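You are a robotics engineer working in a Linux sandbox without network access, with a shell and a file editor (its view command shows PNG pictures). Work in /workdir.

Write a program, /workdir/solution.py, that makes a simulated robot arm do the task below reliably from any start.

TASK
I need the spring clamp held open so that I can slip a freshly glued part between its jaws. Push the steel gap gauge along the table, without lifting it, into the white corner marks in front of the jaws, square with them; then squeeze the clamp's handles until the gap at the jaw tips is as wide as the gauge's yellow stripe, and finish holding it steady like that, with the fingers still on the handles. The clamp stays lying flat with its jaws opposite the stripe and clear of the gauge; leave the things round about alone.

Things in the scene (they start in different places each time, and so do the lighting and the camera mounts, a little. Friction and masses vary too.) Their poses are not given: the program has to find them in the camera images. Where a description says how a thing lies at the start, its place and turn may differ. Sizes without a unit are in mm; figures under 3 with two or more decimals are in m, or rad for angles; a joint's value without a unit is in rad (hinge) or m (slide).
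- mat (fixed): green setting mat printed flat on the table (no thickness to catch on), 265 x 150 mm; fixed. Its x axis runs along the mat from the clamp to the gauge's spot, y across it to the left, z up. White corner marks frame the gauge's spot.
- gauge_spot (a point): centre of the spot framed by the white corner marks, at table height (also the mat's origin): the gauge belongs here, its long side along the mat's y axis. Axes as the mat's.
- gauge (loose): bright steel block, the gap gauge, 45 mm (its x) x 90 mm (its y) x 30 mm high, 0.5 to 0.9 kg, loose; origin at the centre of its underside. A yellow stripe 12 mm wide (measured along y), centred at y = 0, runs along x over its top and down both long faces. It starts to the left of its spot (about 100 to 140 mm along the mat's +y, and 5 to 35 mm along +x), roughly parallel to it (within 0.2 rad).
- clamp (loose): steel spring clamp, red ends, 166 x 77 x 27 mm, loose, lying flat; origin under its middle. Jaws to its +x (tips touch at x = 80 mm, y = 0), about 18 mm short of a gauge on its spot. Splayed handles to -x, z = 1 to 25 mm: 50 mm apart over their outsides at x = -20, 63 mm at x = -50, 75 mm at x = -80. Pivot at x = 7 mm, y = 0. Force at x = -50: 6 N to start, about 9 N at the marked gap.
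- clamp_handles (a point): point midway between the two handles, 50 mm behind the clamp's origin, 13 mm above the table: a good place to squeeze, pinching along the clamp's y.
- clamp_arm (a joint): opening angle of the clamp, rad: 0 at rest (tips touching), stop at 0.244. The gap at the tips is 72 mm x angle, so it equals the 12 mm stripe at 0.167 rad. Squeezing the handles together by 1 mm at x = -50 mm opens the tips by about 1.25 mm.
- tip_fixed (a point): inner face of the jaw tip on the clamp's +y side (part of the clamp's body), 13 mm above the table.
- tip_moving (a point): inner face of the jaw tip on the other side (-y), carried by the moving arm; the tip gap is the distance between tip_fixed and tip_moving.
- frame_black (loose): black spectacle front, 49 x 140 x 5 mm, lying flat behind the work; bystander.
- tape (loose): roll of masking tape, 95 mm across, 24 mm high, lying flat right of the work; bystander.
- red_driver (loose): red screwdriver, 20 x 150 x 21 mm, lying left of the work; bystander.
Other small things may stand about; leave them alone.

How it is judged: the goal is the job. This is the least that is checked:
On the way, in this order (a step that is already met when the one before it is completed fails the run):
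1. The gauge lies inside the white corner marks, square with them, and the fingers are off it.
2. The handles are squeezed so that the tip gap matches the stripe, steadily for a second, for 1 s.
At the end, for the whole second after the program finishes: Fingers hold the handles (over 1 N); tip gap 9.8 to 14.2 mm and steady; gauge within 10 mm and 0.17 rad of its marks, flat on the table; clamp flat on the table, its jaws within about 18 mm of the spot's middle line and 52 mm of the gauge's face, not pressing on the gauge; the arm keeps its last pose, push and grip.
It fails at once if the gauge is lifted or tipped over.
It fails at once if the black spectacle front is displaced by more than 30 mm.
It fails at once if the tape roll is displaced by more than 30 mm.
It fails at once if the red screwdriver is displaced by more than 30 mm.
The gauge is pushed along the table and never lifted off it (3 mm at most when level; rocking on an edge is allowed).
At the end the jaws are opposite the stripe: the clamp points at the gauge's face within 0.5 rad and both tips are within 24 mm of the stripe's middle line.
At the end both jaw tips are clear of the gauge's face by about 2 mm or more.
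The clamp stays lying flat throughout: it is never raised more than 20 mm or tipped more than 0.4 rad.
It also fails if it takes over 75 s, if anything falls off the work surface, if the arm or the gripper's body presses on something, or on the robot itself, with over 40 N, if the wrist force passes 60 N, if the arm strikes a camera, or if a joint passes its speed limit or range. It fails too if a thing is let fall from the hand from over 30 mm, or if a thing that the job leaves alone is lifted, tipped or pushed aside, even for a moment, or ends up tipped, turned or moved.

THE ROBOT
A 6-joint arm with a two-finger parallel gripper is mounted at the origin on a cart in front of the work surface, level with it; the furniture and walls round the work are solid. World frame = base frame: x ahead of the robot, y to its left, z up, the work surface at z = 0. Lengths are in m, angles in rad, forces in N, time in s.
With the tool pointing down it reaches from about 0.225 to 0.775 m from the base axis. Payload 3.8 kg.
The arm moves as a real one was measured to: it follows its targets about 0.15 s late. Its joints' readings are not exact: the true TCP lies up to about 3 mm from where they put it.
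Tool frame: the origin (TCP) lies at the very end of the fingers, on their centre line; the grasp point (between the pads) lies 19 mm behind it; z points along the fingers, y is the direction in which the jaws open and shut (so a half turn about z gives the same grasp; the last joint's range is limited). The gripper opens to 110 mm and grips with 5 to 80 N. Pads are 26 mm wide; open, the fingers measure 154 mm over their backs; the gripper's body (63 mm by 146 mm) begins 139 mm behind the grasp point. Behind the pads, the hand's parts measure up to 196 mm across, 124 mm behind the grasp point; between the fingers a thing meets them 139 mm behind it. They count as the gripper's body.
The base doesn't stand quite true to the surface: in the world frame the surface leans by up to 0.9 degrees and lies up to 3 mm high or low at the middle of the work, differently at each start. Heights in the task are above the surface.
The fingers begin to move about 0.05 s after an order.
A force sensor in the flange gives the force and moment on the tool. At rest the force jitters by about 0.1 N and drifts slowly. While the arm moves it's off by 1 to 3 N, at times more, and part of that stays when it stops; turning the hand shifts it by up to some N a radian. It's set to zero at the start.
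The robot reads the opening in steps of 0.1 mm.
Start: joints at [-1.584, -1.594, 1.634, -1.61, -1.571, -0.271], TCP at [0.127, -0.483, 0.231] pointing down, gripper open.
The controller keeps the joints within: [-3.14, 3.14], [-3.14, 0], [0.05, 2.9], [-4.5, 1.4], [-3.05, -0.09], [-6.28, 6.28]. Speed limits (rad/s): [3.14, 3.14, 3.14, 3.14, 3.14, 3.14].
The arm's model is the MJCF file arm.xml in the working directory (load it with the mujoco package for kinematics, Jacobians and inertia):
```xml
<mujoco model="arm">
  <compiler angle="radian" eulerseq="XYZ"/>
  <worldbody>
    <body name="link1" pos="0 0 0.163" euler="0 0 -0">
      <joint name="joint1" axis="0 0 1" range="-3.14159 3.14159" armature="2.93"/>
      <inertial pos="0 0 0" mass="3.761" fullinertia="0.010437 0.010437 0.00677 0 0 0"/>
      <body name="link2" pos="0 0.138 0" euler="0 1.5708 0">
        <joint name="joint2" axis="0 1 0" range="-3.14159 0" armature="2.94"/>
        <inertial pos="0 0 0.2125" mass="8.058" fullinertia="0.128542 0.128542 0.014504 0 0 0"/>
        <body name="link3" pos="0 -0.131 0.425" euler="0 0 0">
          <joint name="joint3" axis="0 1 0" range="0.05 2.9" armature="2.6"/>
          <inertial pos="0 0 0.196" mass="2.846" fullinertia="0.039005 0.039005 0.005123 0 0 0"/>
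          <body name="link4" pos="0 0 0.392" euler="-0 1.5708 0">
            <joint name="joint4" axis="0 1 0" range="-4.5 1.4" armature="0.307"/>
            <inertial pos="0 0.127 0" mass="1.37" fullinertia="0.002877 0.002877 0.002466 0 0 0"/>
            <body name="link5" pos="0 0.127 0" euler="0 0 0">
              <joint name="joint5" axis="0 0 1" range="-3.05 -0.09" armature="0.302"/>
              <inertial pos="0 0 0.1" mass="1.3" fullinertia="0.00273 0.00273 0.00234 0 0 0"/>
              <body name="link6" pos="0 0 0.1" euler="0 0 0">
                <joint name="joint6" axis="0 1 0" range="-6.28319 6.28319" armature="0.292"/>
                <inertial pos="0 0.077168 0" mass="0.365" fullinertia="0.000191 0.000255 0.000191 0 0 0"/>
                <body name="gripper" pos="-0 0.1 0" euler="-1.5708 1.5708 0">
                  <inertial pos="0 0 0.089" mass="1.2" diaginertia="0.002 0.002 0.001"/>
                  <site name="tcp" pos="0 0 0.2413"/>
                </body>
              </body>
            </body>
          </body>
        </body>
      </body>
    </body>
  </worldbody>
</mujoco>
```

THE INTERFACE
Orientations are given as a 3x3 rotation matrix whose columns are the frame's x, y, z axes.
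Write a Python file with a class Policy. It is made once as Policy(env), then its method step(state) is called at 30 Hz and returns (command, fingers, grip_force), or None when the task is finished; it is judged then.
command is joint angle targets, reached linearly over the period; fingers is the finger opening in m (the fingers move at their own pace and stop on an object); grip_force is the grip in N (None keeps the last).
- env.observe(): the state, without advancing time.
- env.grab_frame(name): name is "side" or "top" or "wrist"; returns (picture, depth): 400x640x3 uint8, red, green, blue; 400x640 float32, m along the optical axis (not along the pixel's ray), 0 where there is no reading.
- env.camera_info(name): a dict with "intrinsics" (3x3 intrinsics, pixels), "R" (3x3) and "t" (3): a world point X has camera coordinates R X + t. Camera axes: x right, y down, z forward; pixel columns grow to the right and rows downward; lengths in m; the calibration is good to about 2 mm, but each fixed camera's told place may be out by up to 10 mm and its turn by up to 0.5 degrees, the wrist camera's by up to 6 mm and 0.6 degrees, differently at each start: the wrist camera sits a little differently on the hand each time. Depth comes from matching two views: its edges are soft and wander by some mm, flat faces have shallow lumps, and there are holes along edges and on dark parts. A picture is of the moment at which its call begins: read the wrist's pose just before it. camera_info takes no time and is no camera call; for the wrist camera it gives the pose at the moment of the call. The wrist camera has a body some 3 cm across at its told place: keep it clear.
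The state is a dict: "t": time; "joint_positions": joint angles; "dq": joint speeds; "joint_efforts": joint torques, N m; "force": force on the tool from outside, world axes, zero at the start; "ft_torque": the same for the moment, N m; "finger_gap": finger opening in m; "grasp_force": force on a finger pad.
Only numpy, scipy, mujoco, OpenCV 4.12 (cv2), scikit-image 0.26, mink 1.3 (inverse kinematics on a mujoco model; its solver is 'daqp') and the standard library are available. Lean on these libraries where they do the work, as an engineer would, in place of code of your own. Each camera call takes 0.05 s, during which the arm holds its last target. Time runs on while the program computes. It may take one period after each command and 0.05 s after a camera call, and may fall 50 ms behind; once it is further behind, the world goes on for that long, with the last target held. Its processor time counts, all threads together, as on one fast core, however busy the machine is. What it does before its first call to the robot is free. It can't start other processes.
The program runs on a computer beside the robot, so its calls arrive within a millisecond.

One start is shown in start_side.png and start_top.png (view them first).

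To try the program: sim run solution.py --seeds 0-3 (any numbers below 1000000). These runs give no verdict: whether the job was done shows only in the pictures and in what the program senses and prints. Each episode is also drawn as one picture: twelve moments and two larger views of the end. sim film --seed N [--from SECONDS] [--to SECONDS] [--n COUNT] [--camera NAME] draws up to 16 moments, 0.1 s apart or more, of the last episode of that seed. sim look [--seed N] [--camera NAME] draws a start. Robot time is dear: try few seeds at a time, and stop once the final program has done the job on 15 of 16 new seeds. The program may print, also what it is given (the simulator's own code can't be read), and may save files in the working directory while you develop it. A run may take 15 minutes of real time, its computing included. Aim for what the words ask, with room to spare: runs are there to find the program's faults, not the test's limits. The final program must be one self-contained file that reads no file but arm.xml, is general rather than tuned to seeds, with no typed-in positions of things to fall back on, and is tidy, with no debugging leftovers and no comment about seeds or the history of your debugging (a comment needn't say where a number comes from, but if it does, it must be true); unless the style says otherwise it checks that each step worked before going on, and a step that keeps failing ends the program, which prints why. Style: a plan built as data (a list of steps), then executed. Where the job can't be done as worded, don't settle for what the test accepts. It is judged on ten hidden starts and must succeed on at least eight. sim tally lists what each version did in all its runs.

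View /workdir/start_side.png

View /workdir/start_top.png

```bash
cd /workdir; ls -la; sim --help; sim run --help; sim look --help; sim film --help; nproc; python --version
```

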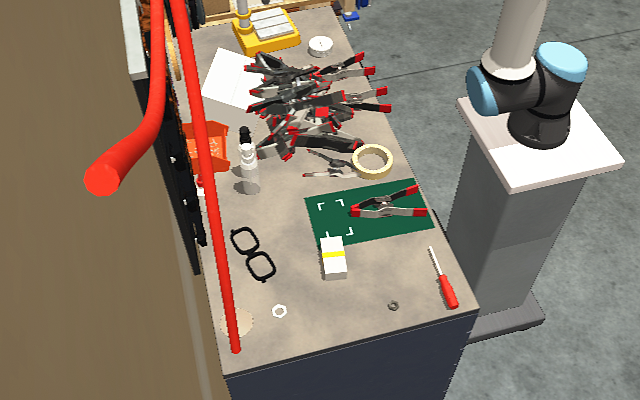

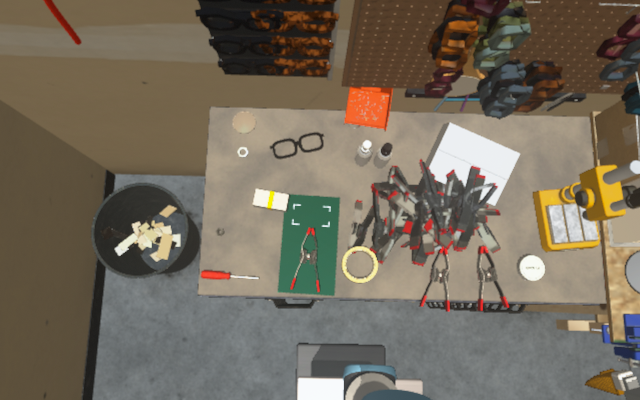

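```text
total 680
drwxr-xr-x  3 agent agent   4096 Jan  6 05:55 .
drwxr-xr-x 23 root  root    4096 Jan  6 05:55 ..
-rw-r--r--  1 agent agent   1907 Jan  1  1970 arm.xml
drwxr-xr-x  2 agent agent   4096 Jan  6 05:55 pics
-rw-r--r--  1 agent agent 362994 Jan  1  1970 start_side.png
-rw-r--r--  1 agent agent 311330 Jan  1  1970 start_top.png
usage: sim [-h] {run,look,film,tally} ...

positional arguments:
  {run,look,film,tally}

options:
  -h, --help            show this help message and exit
usage: sim run [-h] [--seeds SEEDS] [--film] program

positional arguments:
  program

options:
  -h, --help     show this help message and exit
  --seeds SEEDS
  --film
usage: sim look [-h] [--seed SEED] [--camera CAMERA]

options:
  -h, --help       show this help message and exit
  --seed SEED
  --camera CAMERA
usage: sim film [-h] [--seed SEED] [--from START] [--to STOP] [--n N]
                [--camera CAMERA]

options:
  -h, --help       show this help message and exit
  --seed SEED
  --from START
  --to STOP
  --n N
  --camera CAMERA
4
Python 3.13.15
```

```bash
cd /workdir; for s in 1 2 3; do sim look --seed $s --camera top; done; sim look --seed 1 --camera wrist; sim look --seed 1; ls pics; sim tally
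```

```text
picture: /workdir/pics/look_1.png
picture: /workdir/pics/look_2.png
picture: /workdir/pics/look_3.png
picture: /workdir/pics/look_4.png
picture: /workdir/pics/look_5.png
look_1.png
look_2.png
look_3.png
look_4.png
look_5.png
no runs yet
```

```bash
cd /workdir; python -c "
import cv2,numpy as np
a=[cv2.imread(f'pics/look_{i}.png') for i in range(1,6)]
print([x.shape for x in a])
a=[cv2.resize(x,(640,400)) for x in a]
cv2.imwrite('m.png',np.vstack([np.hstack(a[:2]),np.hstack(a[2:4]),np.hstack([a[4],a[4]*0])]))"
```

View /workdir/m.png

```text
[(400, 640, 3), (400, 640, 3), (400, 640, 3), (400, 640, 3), (400, 640, 3)]
```

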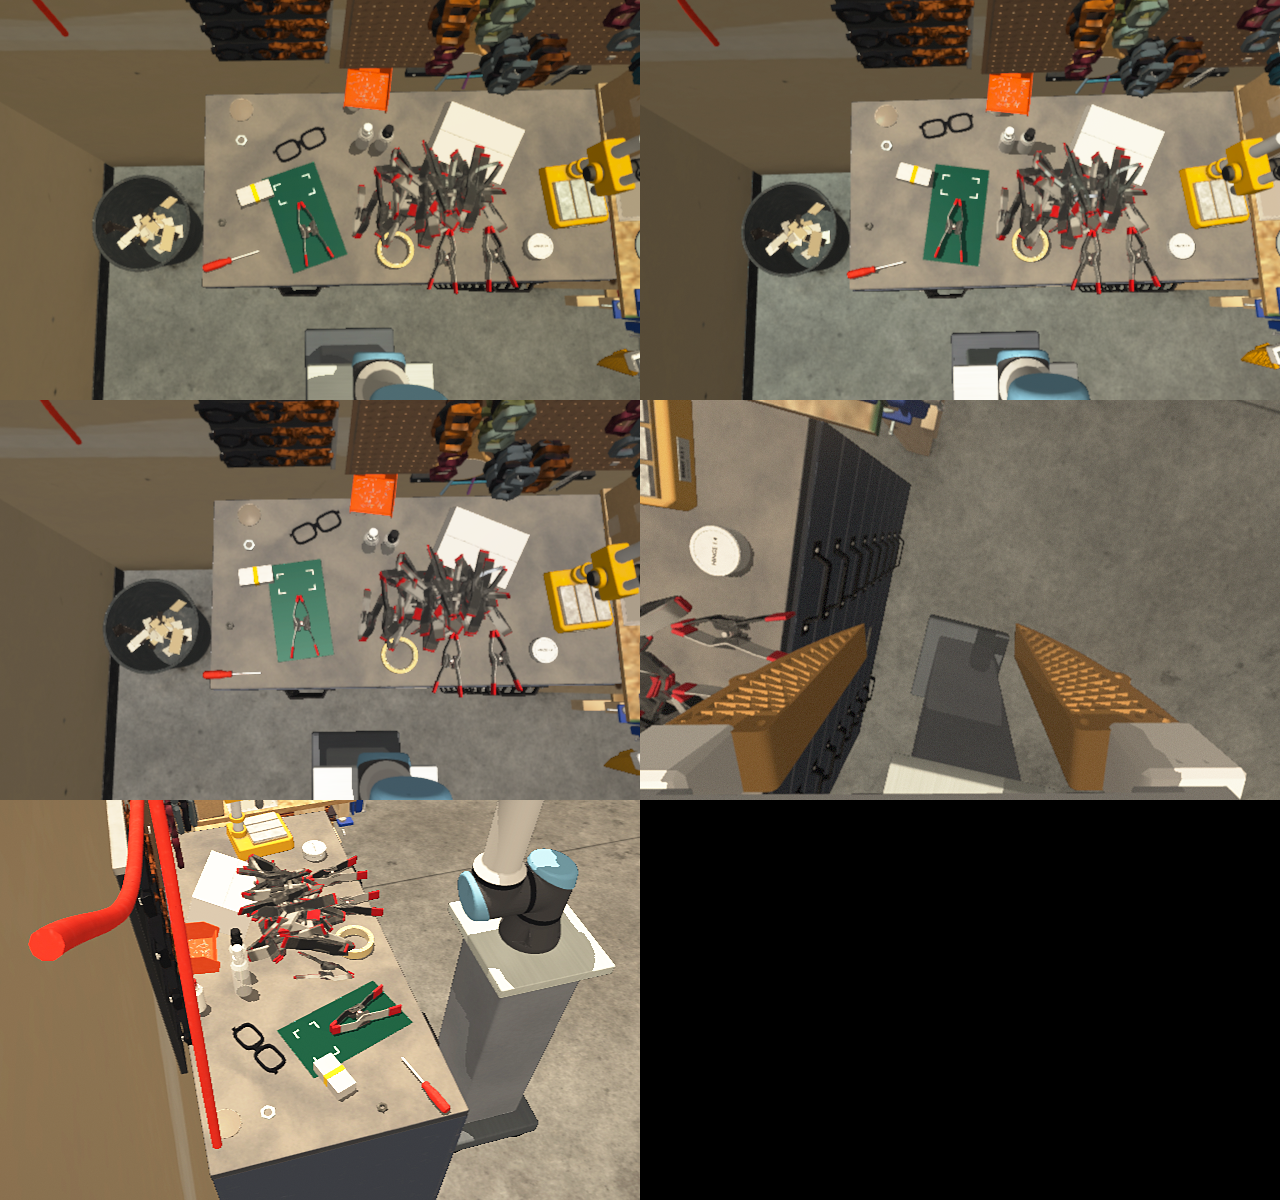

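```bash
cd /workdir; mkdir -p d; cat > probe0.py <<'E'
import numpy as np,pickle,time
class Policy:
    def __init__(s,env):
        s.env=env
    def step(s,st):
        o={'st':st}
        for n in('top','side','wrist'):
            o[n]=(s.env.camera_info(n),)+tuple(s.env.grab_frame(n))
        pickle.dump(o,open(f'd/p0_{time.time():.0f}.pk','wb'))
        print(st)
        return None
E
sim run probe0.py --seeds 1; ls d
cat > a0.py <<'E'
import pickle,glob,numpy as np,mujoco,cv2
np.set_printoptions(precision=4,suppress=True)
o=pickle.load(open(sorted(glob.glob('d/p0*'))[0],'rb'))
m=mujoco.MjModel.from_xml_path('arm.xml');d=mujoco.MjData(m)
d.qpos[:]=o['st']['joint_positions'];mujoco.mj_forward(m,d)
p=d.site_xpos[0];R=d.site_xmat[0].reshape(3,3);print(p,R)
for n in('top','side','wrist'):
    c=o[n][0];print(n,c['intrinsics'],c['R'],-c['R'].T@c['t'])
c=o['wrist'][0];print(R.T@(-c['R'].T@c['t']-p),R.T@c['R'].T)
# height map
H=np.full((500,700),np.nan);
for n in('top','side'):
    c,im,dp=o[n];K=c['intrinsics'];v,u=np.mgrid[:400,:640]
    X=np.stack([(u-K[0,2])/K[0,0]*dp,(v-K[1,2])/K[1,1]*dp,dp],-1)[dp>0]
    W=(X-c['t'])@c['R']
    i=((1.1-W[:,0])/.0025).astype(int);j=((.8-W[:,1])/.0025).astype(int)
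    k=(i>=0)&(i<500)&(j>=0)&(j<700)
    np.fmax.at(H,(i[k],j[k]),W[k,2])
im=cv2.applyColorMap((np.clip((np.nan_to_num(H,nan=-1)+.05)/.65,0,1)*255).astype('u1'),cv2.COLORMAP_TURBO)
for x in np.arange(0,1.1,.1): cv2.putText(im,f'{x:.1f}',(0,int((1.1-x)/.0025)),0,.4,(255,255,255))
for y in np.arange(-.8,.8,.2): cv2.putText(im,f'{y:.1f}',(int((.8-y)/.0025),490),0,.4,(255,255,255))
cv2.imwrite('m.png',cv2.resize(im,None,fx=1.7,fy=1.7))
E
python a0.py
```

View /workdir/m.png

```text
seed 1: ran (1.45 s)
  peaks (forces smoothed over 0.04 s; joint_speed as a share of its limit): {'wrist_N': 0.02, 'joint_speed': 0.0}
  printed:
    {'t': 0.0, 'joint_positions': array([-1.5843  , -1.594296,  1.6338  , -1.610304, -1.5708  , -0.271296]), 'dq': array([-0.00015282,  0.00014194, -0.00029748, -0.00022089,  0.00176358,
            0.00106067]), 'joint_efforts': array([ 3.42103063e-01, -2.34428491e+01, -2.45325716e+01, -2.82400557e+00,
            6.76081618e-02,  2.39532875e-02]), 'force': array([0., 0., 0.]), 'ft_torque': array([0.00653067, 0.00435353, 0.00246083]), 'grasp_force': 0.0, 'finger_gap': 0.110484}
1 run
p0_1799215018.pk
[ 0.1275 -0.4835  0.2311] [[-0.2549  0.967  -0.    ]
 [ 0.967   0.2549  0.    ]
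 [ 0.      0.     -1.    ]]
top [[505.3448   0.     317.0849]
 [  0.     505.3448 198.0924]
 [  0.       0.       1.    ]] [[-0.0189 -0.9998  0.0021]
 [-0.9886  0.0184 -0.1491]
 [ 0.149  -0.0049 -0.9888]] [0.371  0.144  1.3313]
side [[613.4788   0.     317.9202]
 [  0.     613.4788 205.5246]
 [  0.       0.       1.    ]] [[-0.9646  0.2637  0.0081]
 [ 0.1991  0.7479 -0.6332]
 [-0.173  -0.6092 -0.7739]] [0.8136 0.9404 1.0846]
wrist [[315.9448   0.     317.9599]
 [  0.     315.9448 201.9185]
 [  0.       0.       1.    ]] [[-0.967  -0.2549  0.0008]
 [-0.2468  0.9371  0.2466]
 [-0.0636  0.2383 -0.9691]] [ 0.1385 -0.5661  0.452 ]
[-0.0827 -0.0104 -0.2209] [[ 0.      0.9691  0.2466]
 [-1.      0.0002 -0.0008]
 [-0.0008 -0.2466  0.9691]]
```

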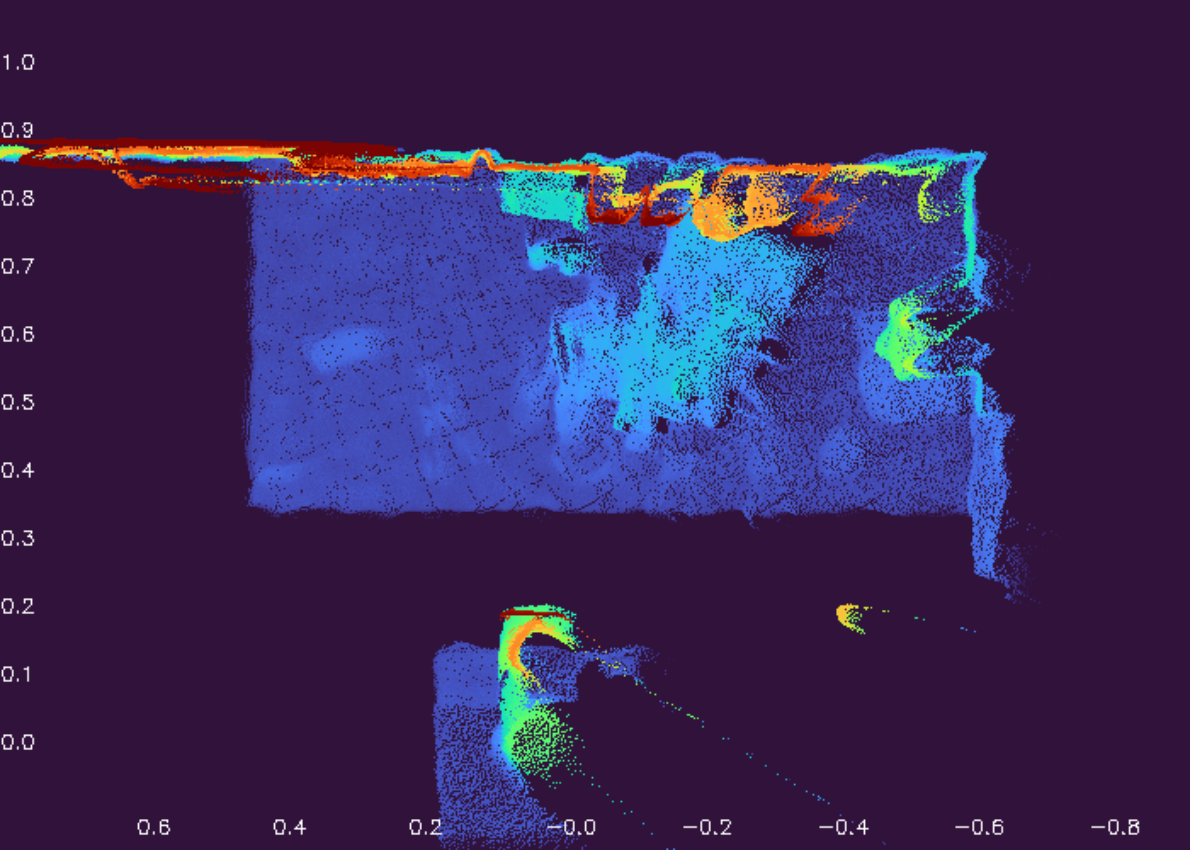

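```bash
cd /workdir; cat > probe1.py <<'E'
import numpy as np,pickle,time,mujoco,cv2
from scipy.spatial.transform import Rotation as Rot
m=mujoco.MjModel.from_xml_path('arm.xml');d=mujoco.MjData(m)
def fk(q):
    d.qpos[:]=q;mujoco.mj_kinematics(m,d);mujoco.mj_comPos(m,d)
    return d.site_xpos[0].copy(),d.site_xmat[0].reshape(3,3).copy()
def ik(p,yaw,q):
    c,s=np.cos(yaw),np.sin(yaw);R=np.array([[c,s,0],[s,-c,0],[0,0,-1]]);q=q.copy();J=np.zeros((6,6))
    for i in range(100):
        a,B=fk(q);e=np.r_[p-a,Rot.from_matrix(R@B.T).as_rotvec()]
        mujoco.mj_jacSite(m,d,J[:3],J[3:],0);q+=np.clip(np.linalg.solve(J,e),-.2,.2)
    return q
class Policy:
    def __init__(s,env):
        s.env=env;s.g=s.run();s.o=[];s.f=.11
    def step(s,st):
        s.st=st;return next(s.g,None)
    def go(s,q,T):
        q0=s.q;n=int(T*30)
        for i in range(n+15):
            u=min(1,(i+1)/n);s.q=q0+(q-q0)*u**3*(10-15*u+6*u*u);yield s.q,s.f,20
    def snap(s,n):
        s.o.append((n,s.env.observe(),s.env.camera_info(n))+tuple(s.env.grab_frame(n)))
    def run(s):
        s.q=s.st['joint_positions'].copy();s.snap('top');s.snap('wrist')
        _,_,c,im,_=s.o[0];h=cv2.cvtColor(im,cv2.COLOR_RGB2HSV)
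        k=cv2.inRange(h,(60,80,40),(90,255,255));n,l,st,_=cv2.connectedComponentsWithStats(k)
        v,u=np.nonzero(l==1+st[1:,4].argmax())
        r=np.c_[u,v,u*0+1]@np.linalg.inv(c['intrinsics']).T@c['R'];C=-c['R'].T@c['t']
        P=(C-r*C[2]/r[:,2:])[:,:2];b=cv2.boxPoints(cv2.minAreaRect(P.astype('f4')))
        e=max(b[1]-b[0],b[2]-b[1],key=np.linalg.norm);print(b);e=e/np.linalg.norm(e)*np.sign(e[0]);a=np.arctan2(e[1],e[0]);ey=np.array([-e[1],e[0]])
        ce=b.mean(0)
        q=s.q.copy();q[0]=0.1;q=ik(np.r_[ce+ey*.04,.25],a+np.pi,q);print(q)
        yield from s.go(q,2.5)
        yield from s.go(ik(np.r_[ce+ey*.04,.12],a+np.pi,q),1);s.snap('wrist');s.snap('side')
        for f in(.06,.02,0):
            s.f=f;yield from s.go(s.q,.5);s.snap('wrist');s.snap('side')
        s.f=.11
        yield from s.go(ik(np.r_[ce-e*.08,.05],a+np.pi,q),1);s.snap('wrist');s.snap('side')
        pickle.dump(s.o,open(f'd/p1_{time.time():.0f}.pk','wb'))
E
sim run probe1.py --seeds 1,3 || sim run probe1.py --seeds 1-2
python -c "
import pickle,glob,cv2,numpy as np
o=pickle.load(open(sorted(glob.glob('d/p1*'))[0],'rb'))
a=[o[i][3][...,::-1] for i in (2,3,4,8,10,9)]
print([x[1]['finger_gap'] for x in o])
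cv2.imwrite('m.png',np.vstack([np.hstack(a[i:i+2]) for i in (0,2,4)]))"
```

View /workdir/m.png

```text
seed 1: ran (10.9 s)
  peaks (forces smoothed over 0.04 s; joint_speed as a share of its limit): {'wrist_N': 1.36, 'joint_speed': 0.41}
  printed:
    [[0.37676314 0.20348608]
     [0.42316833 0.06331161]
     [0.6716113  0.14555946]
     [0.6252061  0.28573394]]
    [ 0.14935882 -1.4633404   1.44866417 -1.55612807 -1.57079995 -0.17034207]
seed 3: ran (10.9 s)
  peaks (forces smoothed over 0.04 s; joint_speed as a share of its limit): {'wrist_N': 1.45, 'joint_speed': 0.41}
  printed:
    [[0.42101106 0.24020256]
     [0.4386433  0.09365054]
     [0.69975424 0.12506579]
     [0.682122   0.2716178 ]]
    [ 0.15484267 -1.35387183  1.32003352 -1.53696523 -1.5708      0.03510057]
seed 1 drawn, picture: /workdir/pics/film_3_1.png
seed 3 drawn, picture: /workdir/pics/film_3_3.png
2 run
[0.110484, 0.110484, 0.109988, 0.109988, 0.060016, 0.060016, 0.019964000000000003, 0.019964000000000003, 0.000496, 0.000496, 0.109988, 0.109988]
```

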